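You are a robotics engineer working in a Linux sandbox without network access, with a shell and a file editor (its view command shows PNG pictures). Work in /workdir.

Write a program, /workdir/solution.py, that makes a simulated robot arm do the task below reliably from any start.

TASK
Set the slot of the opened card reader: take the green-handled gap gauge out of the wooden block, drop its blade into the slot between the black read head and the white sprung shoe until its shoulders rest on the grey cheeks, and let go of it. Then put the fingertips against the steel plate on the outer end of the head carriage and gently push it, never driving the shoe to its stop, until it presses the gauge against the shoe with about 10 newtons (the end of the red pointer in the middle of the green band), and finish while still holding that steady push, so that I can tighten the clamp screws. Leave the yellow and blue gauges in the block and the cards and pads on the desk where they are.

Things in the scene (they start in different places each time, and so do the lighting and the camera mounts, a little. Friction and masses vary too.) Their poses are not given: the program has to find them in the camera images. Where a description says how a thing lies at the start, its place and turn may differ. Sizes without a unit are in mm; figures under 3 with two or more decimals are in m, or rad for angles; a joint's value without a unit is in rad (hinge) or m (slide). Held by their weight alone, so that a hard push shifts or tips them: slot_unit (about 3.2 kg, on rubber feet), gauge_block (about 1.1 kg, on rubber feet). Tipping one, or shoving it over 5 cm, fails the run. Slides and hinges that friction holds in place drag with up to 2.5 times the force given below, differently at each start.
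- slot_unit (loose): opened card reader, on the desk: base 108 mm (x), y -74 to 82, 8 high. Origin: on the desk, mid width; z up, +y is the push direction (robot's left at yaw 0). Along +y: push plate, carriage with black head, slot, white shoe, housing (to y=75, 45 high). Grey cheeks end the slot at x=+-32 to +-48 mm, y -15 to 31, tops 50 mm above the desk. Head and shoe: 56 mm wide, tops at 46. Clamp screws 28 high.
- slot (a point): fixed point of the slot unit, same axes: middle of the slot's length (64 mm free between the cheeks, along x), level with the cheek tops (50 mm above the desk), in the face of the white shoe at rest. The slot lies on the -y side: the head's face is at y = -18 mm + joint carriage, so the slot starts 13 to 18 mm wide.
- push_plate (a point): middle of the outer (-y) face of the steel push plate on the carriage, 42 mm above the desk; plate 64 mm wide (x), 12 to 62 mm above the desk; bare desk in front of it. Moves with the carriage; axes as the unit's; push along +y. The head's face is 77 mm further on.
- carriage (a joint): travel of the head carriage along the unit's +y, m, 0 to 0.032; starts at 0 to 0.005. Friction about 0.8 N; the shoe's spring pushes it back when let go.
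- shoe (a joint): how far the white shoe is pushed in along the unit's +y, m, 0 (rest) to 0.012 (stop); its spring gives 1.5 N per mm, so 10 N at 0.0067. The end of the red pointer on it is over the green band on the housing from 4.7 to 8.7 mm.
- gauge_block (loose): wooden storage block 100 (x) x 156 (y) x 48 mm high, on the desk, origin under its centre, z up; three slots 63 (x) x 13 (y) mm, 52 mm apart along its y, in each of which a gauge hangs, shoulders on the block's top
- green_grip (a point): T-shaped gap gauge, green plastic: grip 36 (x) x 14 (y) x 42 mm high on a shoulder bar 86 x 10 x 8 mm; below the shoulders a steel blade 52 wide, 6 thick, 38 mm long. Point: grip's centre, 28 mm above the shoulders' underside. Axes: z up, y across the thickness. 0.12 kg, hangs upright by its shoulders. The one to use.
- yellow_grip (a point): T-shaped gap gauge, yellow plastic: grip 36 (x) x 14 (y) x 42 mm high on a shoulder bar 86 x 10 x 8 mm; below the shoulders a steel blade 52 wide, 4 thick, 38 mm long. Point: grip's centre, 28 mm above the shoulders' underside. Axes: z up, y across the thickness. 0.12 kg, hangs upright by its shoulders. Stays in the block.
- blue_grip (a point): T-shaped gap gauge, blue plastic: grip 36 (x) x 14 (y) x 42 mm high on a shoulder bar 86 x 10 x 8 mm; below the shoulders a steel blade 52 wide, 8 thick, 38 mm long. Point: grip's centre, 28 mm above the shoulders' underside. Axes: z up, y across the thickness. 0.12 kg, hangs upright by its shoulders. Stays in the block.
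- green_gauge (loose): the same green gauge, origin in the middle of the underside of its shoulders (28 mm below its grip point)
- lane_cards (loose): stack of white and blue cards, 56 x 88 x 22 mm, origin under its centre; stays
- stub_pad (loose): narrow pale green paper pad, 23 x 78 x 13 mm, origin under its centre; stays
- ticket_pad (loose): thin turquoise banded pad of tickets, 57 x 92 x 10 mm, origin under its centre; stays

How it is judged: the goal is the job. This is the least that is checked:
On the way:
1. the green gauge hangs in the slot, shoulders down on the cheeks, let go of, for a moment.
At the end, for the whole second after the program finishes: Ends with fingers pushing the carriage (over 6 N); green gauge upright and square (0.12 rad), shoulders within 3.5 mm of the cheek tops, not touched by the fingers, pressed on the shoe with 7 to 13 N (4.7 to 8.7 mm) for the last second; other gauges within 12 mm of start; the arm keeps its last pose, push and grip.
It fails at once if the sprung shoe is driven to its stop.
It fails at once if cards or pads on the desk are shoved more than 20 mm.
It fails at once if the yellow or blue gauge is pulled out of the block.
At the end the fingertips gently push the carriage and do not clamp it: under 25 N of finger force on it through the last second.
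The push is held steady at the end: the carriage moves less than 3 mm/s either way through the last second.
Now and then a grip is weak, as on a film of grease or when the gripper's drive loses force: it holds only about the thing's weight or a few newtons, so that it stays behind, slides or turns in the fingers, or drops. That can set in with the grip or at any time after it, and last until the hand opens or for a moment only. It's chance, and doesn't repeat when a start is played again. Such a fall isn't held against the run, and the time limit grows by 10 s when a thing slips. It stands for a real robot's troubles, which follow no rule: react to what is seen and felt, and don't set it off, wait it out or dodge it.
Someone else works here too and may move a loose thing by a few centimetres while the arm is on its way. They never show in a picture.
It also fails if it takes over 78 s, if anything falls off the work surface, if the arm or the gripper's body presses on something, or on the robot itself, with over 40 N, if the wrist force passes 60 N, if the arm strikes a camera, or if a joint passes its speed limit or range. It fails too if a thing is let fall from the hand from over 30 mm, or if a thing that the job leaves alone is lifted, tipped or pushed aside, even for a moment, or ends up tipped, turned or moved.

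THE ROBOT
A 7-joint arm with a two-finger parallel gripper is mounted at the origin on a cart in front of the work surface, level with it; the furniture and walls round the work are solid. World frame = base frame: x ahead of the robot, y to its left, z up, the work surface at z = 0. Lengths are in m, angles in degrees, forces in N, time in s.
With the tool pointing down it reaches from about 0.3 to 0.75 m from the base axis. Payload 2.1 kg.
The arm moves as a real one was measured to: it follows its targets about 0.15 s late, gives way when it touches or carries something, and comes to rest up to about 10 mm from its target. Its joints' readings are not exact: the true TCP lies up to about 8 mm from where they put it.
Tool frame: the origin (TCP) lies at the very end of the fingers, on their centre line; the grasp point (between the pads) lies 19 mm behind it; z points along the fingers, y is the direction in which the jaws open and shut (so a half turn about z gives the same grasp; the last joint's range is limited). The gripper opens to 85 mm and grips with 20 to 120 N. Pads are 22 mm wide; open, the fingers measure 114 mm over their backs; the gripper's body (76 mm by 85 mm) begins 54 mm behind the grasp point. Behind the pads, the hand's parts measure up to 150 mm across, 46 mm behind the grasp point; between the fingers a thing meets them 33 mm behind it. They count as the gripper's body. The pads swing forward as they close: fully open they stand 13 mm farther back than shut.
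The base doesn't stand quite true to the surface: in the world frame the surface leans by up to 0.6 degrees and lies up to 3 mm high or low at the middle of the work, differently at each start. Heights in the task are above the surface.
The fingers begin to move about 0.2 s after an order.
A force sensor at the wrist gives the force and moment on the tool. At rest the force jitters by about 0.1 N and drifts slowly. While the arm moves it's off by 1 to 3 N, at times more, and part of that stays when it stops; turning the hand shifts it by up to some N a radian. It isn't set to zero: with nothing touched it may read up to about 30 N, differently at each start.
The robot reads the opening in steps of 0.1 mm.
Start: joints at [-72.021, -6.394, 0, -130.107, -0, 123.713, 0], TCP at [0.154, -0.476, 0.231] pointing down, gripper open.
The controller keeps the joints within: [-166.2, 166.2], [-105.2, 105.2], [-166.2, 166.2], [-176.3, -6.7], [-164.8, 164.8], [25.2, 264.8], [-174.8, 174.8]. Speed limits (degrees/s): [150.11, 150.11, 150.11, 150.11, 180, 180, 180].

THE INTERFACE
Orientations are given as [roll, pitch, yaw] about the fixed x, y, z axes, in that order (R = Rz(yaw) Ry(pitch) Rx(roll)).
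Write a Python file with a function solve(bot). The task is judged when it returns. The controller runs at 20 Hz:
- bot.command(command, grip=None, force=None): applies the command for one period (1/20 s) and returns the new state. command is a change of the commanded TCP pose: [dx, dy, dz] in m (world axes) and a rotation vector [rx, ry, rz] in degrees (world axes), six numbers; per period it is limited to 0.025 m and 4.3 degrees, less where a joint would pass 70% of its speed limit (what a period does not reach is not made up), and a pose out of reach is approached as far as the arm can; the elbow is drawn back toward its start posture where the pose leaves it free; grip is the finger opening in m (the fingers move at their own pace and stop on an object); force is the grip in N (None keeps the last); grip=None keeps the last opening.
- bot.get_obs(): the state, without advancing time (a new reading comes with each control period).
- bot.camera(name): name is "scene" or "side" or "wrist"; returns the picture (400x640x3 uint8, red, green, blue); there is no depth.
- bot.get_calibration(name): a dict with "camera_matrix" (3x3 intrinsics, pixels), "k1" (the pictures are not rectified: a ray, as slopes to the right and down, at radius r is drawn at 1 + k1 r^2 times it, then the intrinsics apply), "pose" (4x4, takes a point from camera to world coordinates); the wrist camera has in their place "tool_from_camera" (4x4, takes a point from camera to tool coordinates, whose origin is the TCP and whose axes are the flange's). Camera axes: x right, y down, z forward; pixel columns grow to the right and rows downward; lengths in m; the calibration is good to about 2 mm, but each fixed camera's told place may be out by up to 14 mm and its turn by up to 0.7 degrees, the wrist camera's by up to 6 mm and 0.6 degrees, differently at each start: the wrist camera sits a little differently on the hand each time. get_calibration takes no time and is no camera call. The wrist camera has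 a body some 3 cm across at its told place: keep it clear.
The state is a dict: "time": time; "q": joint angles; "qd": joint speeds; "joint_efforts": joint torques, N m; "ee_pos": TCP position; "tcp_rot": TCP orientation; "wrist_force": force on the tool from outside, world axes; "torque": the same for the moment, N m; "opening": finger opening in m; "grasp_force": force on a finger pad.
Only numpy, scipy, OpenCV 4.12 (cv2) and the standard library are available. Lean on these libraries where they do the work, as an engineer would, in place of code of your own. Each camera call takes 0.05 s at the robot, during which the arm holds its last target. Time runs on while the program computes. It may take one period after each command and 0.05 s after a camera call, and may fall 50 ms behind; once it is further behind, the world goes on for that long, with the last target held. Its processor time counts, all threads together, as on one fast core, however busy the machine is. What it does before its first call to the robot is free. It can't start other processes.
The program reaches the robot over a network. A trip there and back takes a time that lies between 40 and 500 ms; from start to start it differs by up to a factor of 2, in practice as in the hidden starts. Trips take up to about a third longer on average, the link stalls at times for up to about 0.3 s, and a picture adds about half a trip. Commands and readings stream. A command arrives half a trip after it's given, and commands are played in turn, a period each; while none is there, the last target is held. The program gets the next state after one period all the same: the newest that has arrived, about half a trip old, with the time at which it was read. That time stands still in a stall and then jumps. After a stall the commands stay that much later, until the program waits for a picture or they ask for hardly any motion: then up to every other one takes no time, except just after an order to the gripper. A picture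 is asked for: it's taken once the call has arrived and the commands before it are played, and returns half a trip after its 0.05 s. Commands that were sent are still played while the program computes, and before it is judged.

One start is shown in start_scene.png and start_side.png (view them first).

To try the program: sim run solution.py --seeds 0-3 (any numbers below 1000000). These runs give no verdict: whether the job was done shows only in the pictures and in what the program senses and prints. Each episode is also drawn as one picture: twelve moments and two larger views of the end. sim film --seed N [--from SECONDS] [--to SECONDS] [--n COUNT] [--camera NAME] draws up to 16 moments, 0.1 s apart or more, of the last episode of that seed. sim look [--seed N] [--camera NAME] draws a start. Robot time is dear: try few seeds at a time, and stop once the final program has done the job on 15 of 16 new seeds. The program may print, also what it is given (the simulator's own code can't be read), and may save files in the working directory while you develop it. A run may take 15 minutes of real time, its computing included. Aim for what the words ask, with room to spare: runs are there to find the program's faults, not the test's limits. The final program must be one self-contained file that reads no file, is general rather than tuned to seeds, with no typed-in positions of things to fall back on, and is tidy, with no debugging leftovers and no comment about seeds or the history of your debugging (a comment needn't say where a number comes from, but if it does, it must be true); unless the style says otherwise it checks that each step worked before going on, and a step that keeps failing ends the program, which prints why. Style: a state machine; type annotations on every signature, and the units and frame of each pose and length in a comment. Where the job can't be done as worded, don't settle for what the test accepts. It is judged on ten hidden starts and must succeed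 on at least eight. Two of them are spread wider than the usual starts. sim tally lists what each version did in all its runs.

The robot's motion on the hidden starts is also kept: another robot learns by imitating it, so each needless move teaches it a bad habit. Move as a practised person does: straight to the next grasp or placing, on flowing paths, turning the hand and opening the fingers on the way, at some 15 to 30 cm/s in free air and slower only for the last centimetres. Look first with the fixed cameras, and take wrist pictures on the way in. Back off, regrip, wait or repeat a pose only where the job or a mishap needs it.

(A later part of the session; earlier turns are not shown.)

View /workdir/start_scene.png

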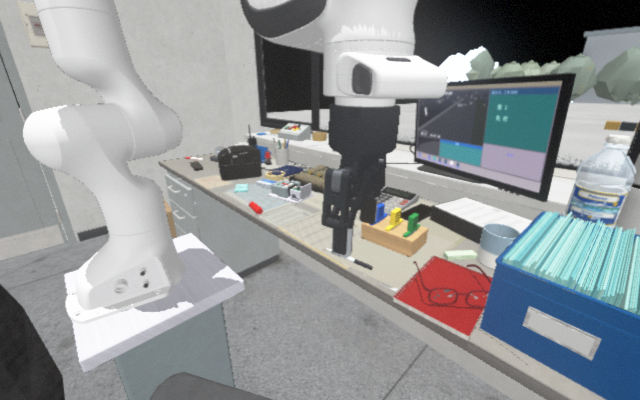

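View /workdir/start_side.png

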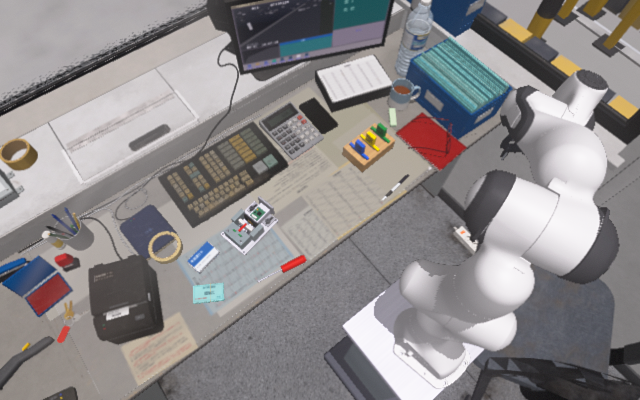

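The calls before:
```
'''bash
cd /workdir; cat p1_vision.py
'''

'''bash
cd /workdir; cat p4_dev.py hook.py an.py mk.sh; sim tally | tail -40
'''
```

```text
"""Set the slot of the opened card reader with the green gap gauge.

Conventions, unless a comment says otherwise: lengths in m, angles in rad, forces in N,
times in s. A `Pose` is a 4x4 matrix taking points from a thing's frame to the world
frame (the robot's base frame).
"""
from __future__ import annotations

import itertools
from dataclasses import dataclass
from enum import Enum, auto
from typing import Any, Callable, Optional, Sequence

import cv2
import numpy as np
from scipy.interpolate import CubicHermiteSpline, PchipInterpolator
from scipy.optimize import least_squares
from scipy.spatial.transform import Rotation

cv2.setNumThreads(1)

Array = np.ndarray
Pose = np.ndarray
MM = 1e-3
UP = np.array([0.0, 0.0, 1.0])  # world frame


# ---------------------------------------------------------------- geometry

def make_pose(position: Sequence[float] = (0, 0, 0), rpy: Sequence[float] = (0, 0, 0)) -> Pose:
    """Pose from a position (m) and roll, pitch, yaw (rad), both in the parent frame."""
    pose = np.eye(4)
    pose[:3, :3] = Rotation.from_euler("xyz", rpy).as_matrix()
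    pose[:3, 3] = position
    return pose


def nudged(pose: Pose, step: Array) -> Pose:
    """`pose` moved by a shift (m) and a rotation vector (rad) given in its own frame."""
    move = np.eye(4)
    move[:3, :3] = cv2.Rodrigues(np.ascontiguousarray(step[3:6]))[0]
    move[:3, 3] = step[:3]
    return pose @ move


def apply(pose: Pose, points: Any) -> Array:
    """Points (m) taken from the pose's own frame to its parent frame."""
    return np.asarray(points) @ pose[:3, :3].T + pose[:3, 3]


def inverse(pose: Pose) -> Pose:
    return np.linalg.inv(pose)


def yaw_of(pose: Pose) -> float:
    """Heading (rad) of the pose's x axis in the parent frame."""
    return float(np.arctan2(pose[1, 0], pose[0, 0]))


def lean_of(pose: Pose) -> float:
    """Angle (rad) between the pose's z axis and the parent's."""
    return float(np.arccos(np.clip(pose[2, 2], -1, 1)))


def levelled(pose: Pose, pivot: float = 0.0) -> Pose:
    """`pose` stood upright about the point `pivot` (m) along its own z axis."""
    return make_pose(apply(pose, (0, 0, pivot)) - pivot * UP, (0, 0, yaw_of(pose)))


def wrap(angle: float, period: float = 2 * np.pi) -> float:
    return (angle + period / 2) % period - period / 2


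# ---------------------------------------------------------------- models of the things

class Cue(Enum):
    """What marks a box's outline in a picture."""
    GREEN = auto()
    RED = auto()
    DARK = auto()
    GREY = auto()  # any step in brightness
    NONE = auto()  # the box only hides others


FIXED, CARRIAGE, SHOE = 0, 1, 2  # which joint, if any, carries a box along the model's +y
Span = tuple[float, float]
Box = tuple[Span, Span, Span, Cue, int]  # x, y, z extents (mm, model frame), cue, joint


class Model:
    """A thing made of boxes, with sample points along the boxes' edges (m, model frame)."""

    def __init__(self, boxes: Sequence[Box], spacing: float = 3 * MM,
                 rounding: Sequence[float] = ()) -> None:
        """`spacing` is that of the samples, `rounding` the first boxes' edge radii (both m)."""
        self.extent = np.array([box[:3] for box in boxes], float) * MM
        self.rounding = np.r_[rounding, np.zeros(len(boxes) - len(rounding))]
        self.joint = np.array([box[4] for box in boxes])
        self.corners = np.array([list(itertools.product(*spans)) for spans in self.extent])
        self.box_cue = np.array([box[3].value for box in boxes])
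        axes, rows = np.eye(3), [np.empty((0, 13))]
        for index, spans in enumerate(self.extent):
            for along, i, j in itertools.product(range(3), (0, 1), (0, 1)):
                count = int((spans[along, 1] - spans[along, 0]) / spacing)
                if boxes[index][3] is Cue.NONE or count == 0:
                    continue
                a, b = (along + 1) % 3, (along + 2) % 3
                points = np.empty((count, 3))
                points[:, along] = np.linspace(*spans[along], count + 2)[1:-1]
                points[:, a], points[:, b] = spans[a, i], spans[b, j]
                common = np.r_[axes[along], axes[a] * (2 * i - 1), axes[b] * (2 * j - 1), index]
                rows.append(np.c_[points, np.tile(common, (count, 1))])
        table = np.vstack(rows)
        self.points, self.tangent, self.face_a, self.face_b = np.split(table[:, :12], 4, axis=1)
        self.box = table[:, 12].astype(int)

    def offsets(self, joints: Sequence[float]) -> Array:
        """Each box's shift (m, model frame) at the given carriage and shoe travels (m)."""
        return np.outer(np.array([0.0, *joints])[self.joint], (0, 1, 0))

    def hides(self, eye: Array, points: Array, joints: Sequence[float] = (0, 0)) -> Array:
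        """Whether a box lies between `eye` and each point (all m, model frame)."""
        extent = self.extent + self.offsets(joints)[:, :, None]
        rays = (points - eye + 1e-9)[:, None, :]
        low, high = (extent[:, :, 0] - eye) / rays, (extent[:, :, 1] - eye) / rays
        enter, leave = np.minimum(low, high).max(2), np.maximum(low, high).min(2)
        return ((enter < np.minimum(leave, 0.995) - 1e-6) & (leave > 0)).any(1)

    def holds(self, points: Array, margin: float = 0.0) -> bool:
        """Whether any point (m, model frame) lies in a box or within `margin` (m) of it."""
        return any(((points > low - margin) & (points < high + margin)).all(1).any()
                   for low, high in self.extent.transpose(0, 2, 1))

    def cloud(self) -> Array:
        """Points (m, model frame) some 8 mm apart that fill the boxes."""
        grids = [np.meshgrid(*(np.linspace(*span, int(np.ptp(span) / (8 * MM)) + 2) for span in spans))
                 for spans in self.extent]
        return np.vstack([np.reshape(grid, (3, -1)).T for grid in grids])


# Gauge frame: origin in the middle of the shoulders' underside, y across the thickness.
GAUGE = Model([((-18, 18), (-7, 7), (8, 50.5), Cue.GREEN, FIXED),  # grip
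               ((-43, 43), (-5, 5), (0, 8), Cue.GREEN, FIXED),  # shoulders
               ((-26, 26), (-3, 3), (-38, 0), Cue.NONE, FIXED)],  # blade
              spacing=2 * MM, rounding=(2.2 * MM, 1 * MM))
GAUGE_TOP = 50 * MM  # gauge frame, z
BLADE_LENGTH = 38 * MM
BLADE_THICKNESS = 6 * MM
GRIP_THICKNESS = 14 * MM
GRIP_WIDTH = 36 * MM
BLOCK_HEIGHT = 48 * MM  # above the desk
GAUGE_PITCH = 52 * MM  # between the block's slots
BLOCK = Model([((-50, 50), (-78, 78), (0, 48), Cue.NONE, FIXED)])  # origin on the desk

# Reader frame: origin on the desk, +y the push direction; both joints at zero.
READER = Model([((-54, 54), (-74, 82), (6.5, 8), Cue.GREY, FIXED),  # base
                ((-48, -32), (-15, 31), (8, 50), Cue.GREY, FIXED),  # cheeks
                ((32, 48), (-15, 31), (8, 50), Cue.GREY, FIXED),
                ((-38, 38), (33.5, 75), (8, 45), Cue.GREY, FIXED),  # housing
                ((-18, -7), (50, 54), (45.3, 45.6), Cue.GREEN, FIXED),  # green bands
                ((7, 18), (50, 54), (45.3, 45.6), Cue.GREEN, FIXED),
                ((-28, 28), (10, 20), (12, 46), Cue.NONE, SHOE),  # shoe
                ((-3.4, 3.4), (12.2, 45.3), (47.3, 48.8), Cue.RED, SHOE),  # pointer
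                ((-28, 28), (-16, -8), (12, 46), Cue.DARK, CARRIAGE),  # head
                ((-16, 16), (-62, -22), (39.2, 40.2), Cue.GREEN, CARRIAGE),  # circuit board
                ((-21, 21), (-79, -16), (12, 39), Cue.NONE, CARRIAGE),  # carriage body
                ((-47, 47), (-74, -38), (12, 20), Cue.NONE, CARRIAGE),  # its wings
                ((-32, 32), (-85, -79), (12, 62), Cue.NONE, CARRIAGE)],  # push plate
               rounding=(0, MM, MM, MM))
POINTER_CENTRE = np.array([0, 28.6, 49]) * MM  # reader frame, shoe at rest
CHEEK_HEIGHT = 50 * MM  # reader frame, z
SHOE_FACE = 10 * MM  # reader frame, y, at rest
HEAD_FACE = -8 * MM  # reader frame, y, at zero carriage travel
PLATE_FACE = -85 * MM  # reader frame, y, at zero carriage travel
FREE_TRAVEL = SHOE_FACE - HEAD_FACE - BLADE_THICKNESS  # carriage travel until the shoe gives


def finger_model(opening: float, pads_only: bool = False) -> Model:
    """The hand in the tool frame at an opening (m): its rubber pads, or its rough bulk."""
    inner, tip = opening / 2 / MM, -13 * (opening / 0.0854) ** 2  # mm, tool frame
    boxes: list[Box] = []
    for side in (-1, 1):
        def across(start: float, stop: float) -> Span:
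            return tuple(sorted((side * (inner + start), side * (inner + stop))))
        if pads_only:
            boxes.append(((-11, 11), across(0, 1.8), (tip - 37, tip - 0.8), Cue.DARK, FIXED))
        else:
            boxes.append(((-12, 12), across(-0.5, 9), (tip - 38, tip + 1), Cue.NONE, FIXED))
            boxes.append(((-14, 14), across(5, 17), (tip - 38, tip - 8), Cue.NONE, FIXED))
            boxes.append(((-20, 20), across(1, 60), (-90, tip - 30), Cue.NONE, FIXED))
    return Model(boxes, 2 * MM)


# Tool frame: the room that the hand takes up with its fingers round a fallen gauge's grip.
HAND_ROOM = Model([((-11, 11), (-36, 36), (-40, 0), Cue.NONE, FIXED),  # pads and the gap between
                   ((-14, 14), (-43, 43), (-40, -15), Cue.NONE, FIXED),  # fingers
                   ((-20, 20), (-66, 66), (-75, -36), Cue.NONE, FIXED),  # knuckles
                   ((-38, 38), (-75, 75), (-160, -73), Cue.NONE, FIXED),  # body
                   ((-105, -38), (-45, 10), (-165, -120), Cue.NONE, FIXED)])  # camera


# ---------------------------------------------------------------- vision

class Picture:
    """An image with the pose (world frame) of the camera that took it."""

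    def __init__(self, image: Array, calibration: dict[str, Any], camera: Pose) -> None:
        sample = image[::8, ::8].reshape(-1, 3)
        haze = np.maximum(np.percentile(sample, 2, axis=0) - 8, 0)
        tint = np.median((sample - haze + 1) / np.maximum((sample - haze + 1).mean(1, keepdims=True), 1), axis=0)
        table = np.clip((np.arange(256)[:, None, None] - haze) / tint, 0, 255).astype(np.uint8)
        self.image = cv2.LUT(cv2.GaussianBlur(image, (3, 3), 0.6), table)  # haze and tint taken out
        self.hsv = cv2.cvtColor(self.image, cv2.COLOR_RGB2HSV)
        self.matrix = np.asarray(calibration["camera_matrix"], float)
        self.k1 = float(calibration["k1"])
        self.camera = camera
        self.obstacles: list[tuple[Model, Pose]] = []  # things that may hide what is looked for

    def project(self, points: Array) -> Array:
        """Pixels of points (m, world frame)."""
        local = (points - self.camera[:3, 3]) @ self.camera[:3, :3]
        slope = local[..., :2] / np.maximum(local[..., 2:], 0.01)
        radius2 = np.minimum((slope * slope).sum(-1, keepdims=True), 2.0)
        return slope * (1 + self.k1 * radius2) * self.matrix.diagonal()[:2] + self.matrix[:2, 2]

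    def locate(self, pixel: Array, height: float) -> Array:
        """The point (m, world frame) at a given height that is seen at a pixel."""
        slope = cv2.undistortPoints(np.array([[pixel]], float), self.matrix,
                                    np.array([self.k1, 0, 0, 0]))[0, 0]
        ray = self.camera[:3, :3] @ np.r_[slope, 1]
        return self.camera[:3, 3] + ray * (height - self.camera[2, 3]) / ray[2]

    def area_at(self, point: Array) -> float:
        """Area (m^2) that one pixel covers at a point (m, world frame)."""
        return float(((point - self.camera[:3, 3]) @ self.camera[:3, 2] / self.matrix[0, 0]) ** 2)

    def contains(self, pixels: Array, margin: float = 0) -> Array:
        size = np.array(self.image.shape[1::-1]) - 1
        return ((pixels >= margin) & (pixels <= size - margin)).all(-1)

    def hidden(self, points: Array) -> Array:
        """Whether an obstacle hides each point (m, world frame)."""
        hidden = np.zeros(len(points), bool)
        for model, pose in self.obstacles:
            back = inverse(pose)
            hidden |= model.hides(apply(back, self.camera[:3, 3]), apply(back, points))
        return hidden

    def mask(self, colour: str) -> Array:
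        ranges = {"green": [((44, 55, 20), (88, 255, 255))],
                  "gauge": [((44, 90, 20), (73, 255, 255)), ((44, 160, 20), (80, 255, 255))],
                  "yellow": [((22, 135, 45), (36, 255, 255))],
                  "blue": [((100, 100, 30), (125, 255, 255))],
                  "red": [((0, 95, 35), (8, 255, 255)), ((168, 95, 35), (180, 255, 255))]}
        return np.bitwise_or.reduce([cv2.inRange(self.hsv, *bounds) for bounds in ranges[colour]])

    def blobs(self, colour: str, height: float, areas: Span) -> list[tuple[Array, Array]]:
        """Patches of a colour within the arm's reach, taken to lie at a height (m, world
        frame), with an area in a range (mm^2): their centres (m, world frame) and pixels."""
        count, labels, stats, centres = cv2.connectedComponentsWithStats(self.mask(colour))
        found = []
        for label in np.flatnonzero(stats[1:count, cv2.CC_STAT_AREA] >= 6) + 1:
            left, top, width, rows, area = stats[label]
            point = self.locate(centres[label], height)
            if (areas[0] < area * self.area_at(point) / MM ** 2 < areas[1]
                    and point[0] > 0.2 and np.hypot(*point[:2]) < 0.9):
                inside = np.argwhere(labels[top:top + rows, left:left + width] == label)
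                found.append((point, inside[:, ::-1] + (left, top)))
        return found


@dataclass
class Fit:
    """A model's pose as seen in a picture."""
    pose: Pose  # world frame
    joints: Array  # carriage and shoe travel, m
    support: dict[Cue, float]  # the share of each kind of visible outline found in the picture


def visible_edges(picture: Picture, model: Model, pose: Pose, joints: Array) -> tuple[Array, ...]:
    """The edge samples that should show: their boxes, points (m, model frame, joints at zero),
    pixels and outward image normals."""
    eye = apply(inverse(pose), picture.camera[:3, 3])
    shift = model.offsets(joints)[model.box]
    view = eye - model.points - shift
    facing_a = (view * model.face_a).sum(1, keepdims=True)
    facing_b = (view * model.face_b).sum(1, keepdims=True)
    outline = ((facing_a > 0) != (facing_b > 0))[:, 0]
    crease = ((facing_a > 0) & (facing_b > 0))[:, 0] & (model.box_cue[model.box] == Cue.GREY.value)
    corner = model.face_a + model.face_b
    # On a round edge, the outline lies where the line of sight grazes it.
    grazing = (abs(facing_b) * model.face_a + abs(facing_a) * model.face_b) / np.hypot(facing_a, facing_b)
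    points = model.points + model.rounding[model.box, None] * (grazing - corner)
    index = np.flatnonzero(outline | crease)
    outside = (model.points + shift + corner * 0.3 * MM)[index]
    far = eye + (outside - eye) * (2 if model is GAUGE else 1)  # green can't show against green
    index = index[~model.hides(eye, far, joints) & ~picture.hidden(apply(pose, outside))]
    pixels, ahead, beside = (picture.project(apply(pose, (points + shift + step)[index]))
                             for step in (0, model.tangent * MM, corner * MM))
    along = ahead - pixels
    normals = along[:, ::-1] * (1, -1) / (np.linalg.norm(along, axis=1, keepdims=True) + 1e-9)
    normals *= np.sign(((beside - pixels) * normals).sum(1, keepdims=True))
    keep = picture.contains(pixels, 5)
    return model.box[index][keep], points[index][keep], pixels[keep], normals[keep]


def edge_profiles(picture: Picture, pixels: Array, normals: Array, cues: Array,
                  steps: Array) -> tuple[Array, Array]:
    """At `steps` (pixels) along each normal, less the outermost two: how much the picture
    looks like an edge of the sample's cue, and the size of its colour gradient."""
    grid = pixels[:, None] + normals[:, None] * steps[:, None]
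    sideways = (normals[:, ::-1] * (1, -1))[:, None]
    rgb = np.mean([cv2.remap(picture.image, (grid + k * sideways).astype(np.float32), None,
                             cv2.INTER_LINEAR, borderMode=cv2.BORDER_REPLICATE)
                   for k in (-1, 0, 1)], axis=0)
    red, green, blue = np.moveaxis(rgb, 2, 0)
    light = np.log(rgb.mean(2) + 10)
    inside = np.select(
        [cues[:, None] == cue.value for cue in (Cue.GREEN, Cue.RED, Cue.DARK)],
        [np.clip((green - np.maximum(red, 0.9 * blue)) / (green + 12), 0.08, 0.4) * 2,
         np.clip((red - np.maximum(green, blue)) / (red + 12), 0.1, 0.6), -light / 2], light)
    drop = inside[:, :-2] - inside[:, 2:]
    grey = cues == Cue.GREY.value
    drop[grey] = np.minimum(np.abs(drop[grey]), 0.3) * 1.5
    return drop, np.linalg.norm(rgb[:, 2:] - rgb[:, :-2], axis=2)


def search_edges(picture: Picture, pixels: Array, normals: Array, cues: Array,
                 reach: int) -> tuple[Array, Array]:
    """Distance (pixels) along each normal to the edge that fits its cue, and whether found."""
    steps = np.arange(-reach - 3, reach + 4)
    drop, gradient = edge_profiles(picture, pixels, normals, cues, steps)
    rows = np.arange(len(pixels))
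    best = (drop[:, 2:-2] * (1 - 0.5 * (steps[3:-3] / reach) ** 2)).argmax(1) + 2
    found = drop[rows, best] > 0.14
    # The cue tells which edge it is; the plain colour gradient places it without bias.
    best += gradient[rows[:, None], best[:, None] + (-1, 0, 1)].argmax(1) - 1
    before, peak, after = (gradient[rows, best + k] for k in (-1, 0, 1))
    fraction = np.clip(0.5 * (after - before) / np.maximum(2 * peak - before - after, 1e-3), -1, 1)
    return steps[1:-1][best] + fraction, found


def fit_model(picture: Picture, model: Model, guess: Pose, spread: Sequence[float],
              joints: Sequence[float] = (0, 0), reaches: Sequence[int] = (9, 4, 2)) -> Fit:
    """Pull a model's outline onto a picture's edges. `spread` is how far off the guess may
    be: x, y, z (mm), turns about them (degrees), both in the model frame, then the two
    joints (mm); zero holds a value. `reaches` are the search distances (pixels) in turn."""
    scale = np.array(spread) * np.r_[[MM] * 3, [np.pi / 180] * 3, [MM] * 2]
    free = np.flatnonzero(scale)

    def unpack(values: Array) -> tuple[Pose, Array]:
        step = np.zeros(8)
        step[free] = values * scale[free]
        return nudged(guess, step), joints + step[6:]

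    values, support = np.zeros(len(free)), dict.fromkeys(Cue, 0.0)
    for reach in reaches:
        boxes, points, pixels, normals = visible_edges(picture, model, *unpack(values))
        if len(boxes) < 10:
            break
        cues = model.box_cue[boxes]
        distance, found = search_edges(picture, pixels, normals, cues, reach)
        targets = pixels + normals * distance[:, None]
        weight = found * np.where(cues == Cue.GREY.value, 0.5 if reach < 6 else 0.0, 1.0)
        tolerance = 0.3 * reach  # pixels

        def misses(trial: Array) -> Array:
            pose, travel = unpack(trial)
            drawn = picture.project(apply(pose, points + model.offsets(travel)[boxes]))
            return ((drawn - targets) * normals).sum(1)

        def residuals(trial: Array) -> Array:
            miss = misses(trial) / tolerance
            return np.r_[weight * miss / (1 + miss ** 2) ** 0.4, trial]

        values = least_squares(residuals, values, max_nfev=5, ftol=1e-2).x
        good = found & (np.abs(misses(values)) < 1.5)
        support = {cue: good[cues == cue.value].sum() / max(8, (cues == cue.value).sum()) for cue in Cue}
    return Fit(*unpack(values), support)


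def slide_reader(picture: Picture, pose: Pose, joints: Array) -> float:
    """The shift (m) along its own y that best lays the reader's fixed grey parts on edges."""
    boxes, points, pixels, normals = visible_edges(picture, READER, pose, joints)
    rate = ((picture.project(apply(pose, points + (0, MM, 0))) - pixels) * normals).sum(1)
    use = (READER.box_cue[boxes] == Cue.GREY.value) & (np.abs(rate) > 1)  # pixels per mm
    if use.sum() < 6:
        return 0.0
    steps, shifts = np.arange(-20, 21), np.arange(-5, 5.1, 0.25)
    drop, _ = edge_profiles(picture, pixels[use], normals[use], READER.box_cue[boxes][use], steps)
    score = sum(np.interp(shifts * speed, steps[1:-1], row) for speed, row in zip(rate[use], drop))
    return float(shifts[np.argmax(score * (1 - 0.01 * shifts ** 2))] * MM)


def spot_gauge_in_block(picture: Picture) -> Optional[tuple[Pose, int]]:
    """The green gauge from afar, as one of three coloured grips in a row: its rough pose
    (world frame), and its slot (-1, 0 or 1 along its y axis)."""
    height = BLOCK_HEIGHT + 22 * MM  # of a gauge's coloured part's middle, world frame
    centres = [[point for point, _ in picture.blobs(colour, height, (350, 4000))]
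               for colour in ("green", "yellow", "blue")]
    best, least = None, 30 * MM
    for trio in itertools.product(*centres):
        for first, middle, last in itertools.permutations(trio):
            row = last - first
            misfit = (abs(np.linalg.norm(row) - 2 * GAUGE_PITCH)
                      + np.linalg.norm(middle - (first + last) / 2))
            if misfit < least:
                yaw = wrap(np.arctan2(-row[0], row[1]), np.pi)
                pose = make_pose((*trio[0][:2], BLOCK_HEIGHT), (0, 0, yaw))
                best, least = (pose, round((trio[0] - middle) @ pose[:3, 1] / GAUGE_PITCH)), misfit
    return best


def spot_gauge(picture: Picture, stances: Sequence[Pose]) -> Optional[Pose]:
    """Rough pose of the green gauge: whichever of the `stances` (poses whose x and y are
    left open) best covers a green patch when slid over it."""
    best, most = None, 0.5
    for centre, pixels in picture.blobs("gauge", stances[0][2, 3] + 15 * MM, (450, 9000)):
        shrink = min(1.0, 20 / np.sqrt(len(pixels)))
        middle = pixels.mean(0)
        seen = np.zeros((96, 96), np.uint8)
        seen[tuple(np.clip((pixels - middle) * shrink + 48.5, 0, 95).astype(int).T[::-1])] = 1
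        for stance in stances:
            pose = stance.copy()
            bulk = apply(pose, (0, 0, 22 * MM))  # the green part's middle, world frame
            pose[:2, 3] += picture.locate(middle, bulk[2])[:2] - bulk[:2]
            drawn = np.zeros_like(seen)
            for box in picture.project(apply(pose, GAUGE.corners[:2])):
                outline = cv2.convexHull((((box - middle) * shrink + 48) * 16).astype(np.int32))
                cv2.fillConvexPoly(drawn, outline, 1, shift=4)
            overlap = cv2.countNonZero(drawn & seen) / cv2.countNonZero(drawn | seen)
            if overlap > most:
                best, most = pose, overlap
    return best


def spot_reader(picture: Picture, yaws: Array) -> Optional[Pose]:
    """Rough pose of the reader from its red pointer, green circuit board and green bands,
    trying the given headings (rad, world frame)."""
    board = [(x, y, 40) for x in (-13, 13) for y in (-56, -48, -40, -32, -24)]
    bands = [(x, 52, 45) for x in (-15, -10, 10, 15)]
    plain = [(x, y, 42) for x in (-26, 26) for y in (-56, -40, -24, 15)] + [(0, -72, 40), (0, 64, 45)]
    pointer = [(0, y, 49) for y in (16, 24, 33, 41)]
    probes = np.array(board + bands + plain + pointer) * MM - POINTER_CENTRE * (1, 1, 0)
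    wanted = np.array([1] * len(board + bands) + [0] * len(plain) + [2] * len(pointer))
    labels = picture.mask("green") // 255 + picture.mask("red") // 255 * 2
    slides = np.arange(-12, 5, 2)[:, None, None] * (0, MM, 0)  # the pointer's root may be hidden
    turns = Rotation.from_euler("z", yaws[:, None]).as_matrix()
    layouts = np.einsum("aij,spj->aspi", turns, probes + slides)
    best, most = None, 0.68
    for centre, _ in picture.blobs("red", POINTER_CENTRE[2], (40, 450)):
        pixels = picture.project(layouts + centre * (1, 1, 0))
        column, row = np.moveaxis(np.rint(pixels * picture.contains(pixels)[..., None]).astype(int), -1, 0)
        score = cv2.blur((labels[row, column] == wanted).mean(2), (1, 3))
        turn, slide = np.unravel_index(score.argmax(), score.shape)
        if score.max() > most:
            origin = centre + turns[turn] @ (slides[slide, 0] - POINTER_CENTRE)
            best, most = make_pose(origin, (0, 0, yaws[turn])), score.max()
    return best


def calibrate_mount(image: Array, calibration: dict[str, Any], opening: float) -> Pose:
    """The wrist camera's pose in the tool frame, corrected by where it sees the open pads."""
    told = np.asarray(calibration["tool_from_camera"], float)
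    picture, pads = Picture(image, calibration, told), finger_model(opening, pads_only=True)
    fit = fit_model(picture, pads, np.eye(4), (5, 5, 5, 0, 0, 0, 0, 0), reaches=(22, 12, 6, 3, 2))
    return inverse(fit.pose) @ told if fit.support[Cue.DARK] > 0.5 else told
```

```text


import pickle as _pk, time as _tm
np.set_printoptions(precision=2,suppress=True,linewidth=170)
_solve=solve;_LOG=[];_FITS=[];_PICS=[];_EV=[];_J=[None]
_fit=fit_model
def fit_model(picture,model,guess,spread,joints=(0,0),reaches=(9,4,2)):
    f=_fit(picture,model,guess,spread,joints,reaches)
    _FITS.append((len(_PICS)-1,'G' if model is GAUGE else 'R' if model is READER else 'P',picture.camera,guess,f.pose,f.joints,np.array([f.support[c] for c in Cue][:4]),spread,joints,reaches))
    return f
class _Bot:
    def __init__(s,b): s.b=b
    def __getattr__(s,n): return getattr(s.b,n)
    def command(s,c,grip=None,force=None):
        if '_hook' in globals(): c,grip=_hook(_J[0],c,grip)
        o=s.b.command(c,grip,force);a=_J[0].arm;_LOG.append((o,a.place.copy(),a.trim.copy(),place_of(a.commanded),_EV[-1][1]));return o
    def camera(s,n):
        a=s.b.get_obs();im=s.b.camera(n);_PICS.append((n,_EV[-1][1],a,s.b.get_obs(),im));return im
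def _wrap(n):
    f=getattr(Job,n)
    def g(self):
        _J[0]=self;_EV.append((round(self.arm.state['time'],1),n));return f(self)
    setattr(Job,n,g)
for _s in State:
    if _s is not State.DONE:_wrap(_s.name.lower())
def solve(bot):
    try:_solve(_Bot(bot))
    finally:
        a=_J[0].arm;key='%d_%d'%tuple(abs(a.calibration['side']['pose'][:2,3])*1e4)
        try:
            J=_J[0];f=_FITS[-1];n,st,_,b,im=_PICS[-1];p=Picture(im,a.calibration[n],f[2])
            g=_fit(p,GAUGE,f[4]@make_pose((0,f[5][0]-.005,.05)),(5,2,.1,1,0,1,0,0),reaches=(15,9,5,3))
            if st=='push':print('gauge in reader',(inverse(f[4])@g.pose)[:3,3]*1e3,round(g.support[Cue.GREEN],2),'min supports',[(w,np.min([x[6] for x in _FITS if x[1]==w],0)) for w in 'GR'])
        except Exception as e:print(e)
        print(key,' '.join('%s@%s'%(n,t) for t,n in _EV))
        _pk.dump(dict(cal=a.calibration,mount=a.mount,log=_LOG,fits=_FITS,pics=_PICS,ev=_EV),open(f'd/r_{key}.pkl','wb'))
_n={}
def _hook(J,c,grip):
    key='%d'%(abs(J.arm.calibration['side']['pose'][0,3])*1e4);st,k=_PLAN.get(key,('',0))
    s=_EV[-1][1];_n[s]=_n.get(s,0)+1
    if s==st and _n[s]==k:_n['open']=6
    if _n.get('open',0)>0:_n['open']-=1;grip=.03
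    return c,grip
_g=Job.grasp_place;_l=Job.lift
def _mis(J): return _PLAN.get('%d'%(abs(J.arm.calibration['side']['pose'][0,3])*1e4),('',0))
def _gp(J):
    st,k=_mis(J)
    return _g(J)+np.array([0,0,k[0],0,k[1],0]) if st=='mis' else _g(J)
def _lf(J):
    if _mis(J)[0]=='mis':print('true in hand',place_of(J.in_hand)*[1e3,1e3,1e3,57,57,57]);J.in_hand=inverse(J.pinch)
    r=_l(J);print('seen in hand',place_of(J.in_hand)*[1e3,1e3,1e3,57,57,57]);return r
Job.grasp_place=_gp;Job.lift=_lf
import sys,os
from dbg import *
import solution as S
def load(k): return pickle.load(open(f'd/r_{k}.pkl','rb'))
def fits(k,out='a.png',s=1,n=3):
    D=load(k);L=[]
    for i,(nm,st,a,b,im) in enumerate(D['pics']):
        F=[f for f in D['fits'] if f[0]==i and f[1]!='P']
        if i<2: continue
        pic=Picture(im,D['cal'][nm],F[0][2] if F else np.eye(4));H=tool(b)
        for f in F: print(i,st,'%.2f'%b['time'],'v%.0f'%(np.linalg.norm(b['ee_pos']-a['ee_pos'])/max(b['time']-a['time'],.01)*1e3),f[1],*show(f[4]),(f[5]*1e3),f[6][:10])
        L.append(draw(pic,[(GAUGE if f[1]=='G' else READER,f[4],f[5]) for f in F[-2:]],s))
        cv2.putText(L[-1],f'{i} {st}',(5,20),0,.7,(0,0,255),2)
    sheet(L,n,out)
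def log(k,t0=0,t1=99,st=2):
    D=load(k);f0=D['log'][0][0]['wrist_force']
    for o,p,tr,c,s in D['log'][::st]:
        if t0<=o['time']<=t1:
            h=S.place_of(tool(o)@S.FLIP);sc=np.r_[[1e3]*3,[57.3]*3]
            print('%5.2f %-7s'%(o['time'],s[:7]),(p*sc).round(1),'e',((h-p)*sc).round(1),'tr',(tr*sc).round(1),'F',(o['wrist_force']-f0).round(1),'%.1f %.0f'%(o['opening']*1e3,o['grasp_force']))
if __name__=='__main__':
    np.set_printoptions(precision=2,suppress=True,linewidth=250)
    exec(sys.argv[1])
cat p1_vision.py p2_arm.py p3_job.py > solution.py; cat solution.py p4_dev.py > dev.py
version 1, grab.py: 8 runs, on seeds 0-7; peak wrist force 0 N, highest fall 0 mm, largest shift of a thing to be left alone 0 mm
version 2, survey.py: 2 runs, on seeds 0-1; peak wrist force 4 N, highest fall 0 mm, largest shift of a thing to be left alone 0 mm
version 3, dev.py: 2 runs, on seeds 0-1; peak wrist force 16 N, highest fall 0 mm, largest shift of a thing to be left alone 1 mm
version 4, dev.py: 2 runs, on seeds 0-1; peak wrist force 15 N, highest fall 0 mm, largest shift of a thing to be left alone 0 mm
version 5, dev.py: 8 runs, on seeds 1-8; peak wrist force 19 N, highest fall 0 mm, largest shift of a thing to be left alone 11 mm
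version 6, dev.py: 4 runs, on seeds 8-11; peak wrist force 12 N, highest fall 0 mm, largest shift of a thing to be left alone 38 mm
version 7, devh.py: 6 runs, on seeds 0-5; peak wrist force 22 N, highest fall 70 mm, largest shift of a thing to be left alone 380 mm
version 8, devh.py: 4 runs, on seeds 0-1,3-4; peak wrist force 40 N, highest fall 85 mm, largest shift of a thing to be left alone 11 mm
The program as it stands hasn't run.
```

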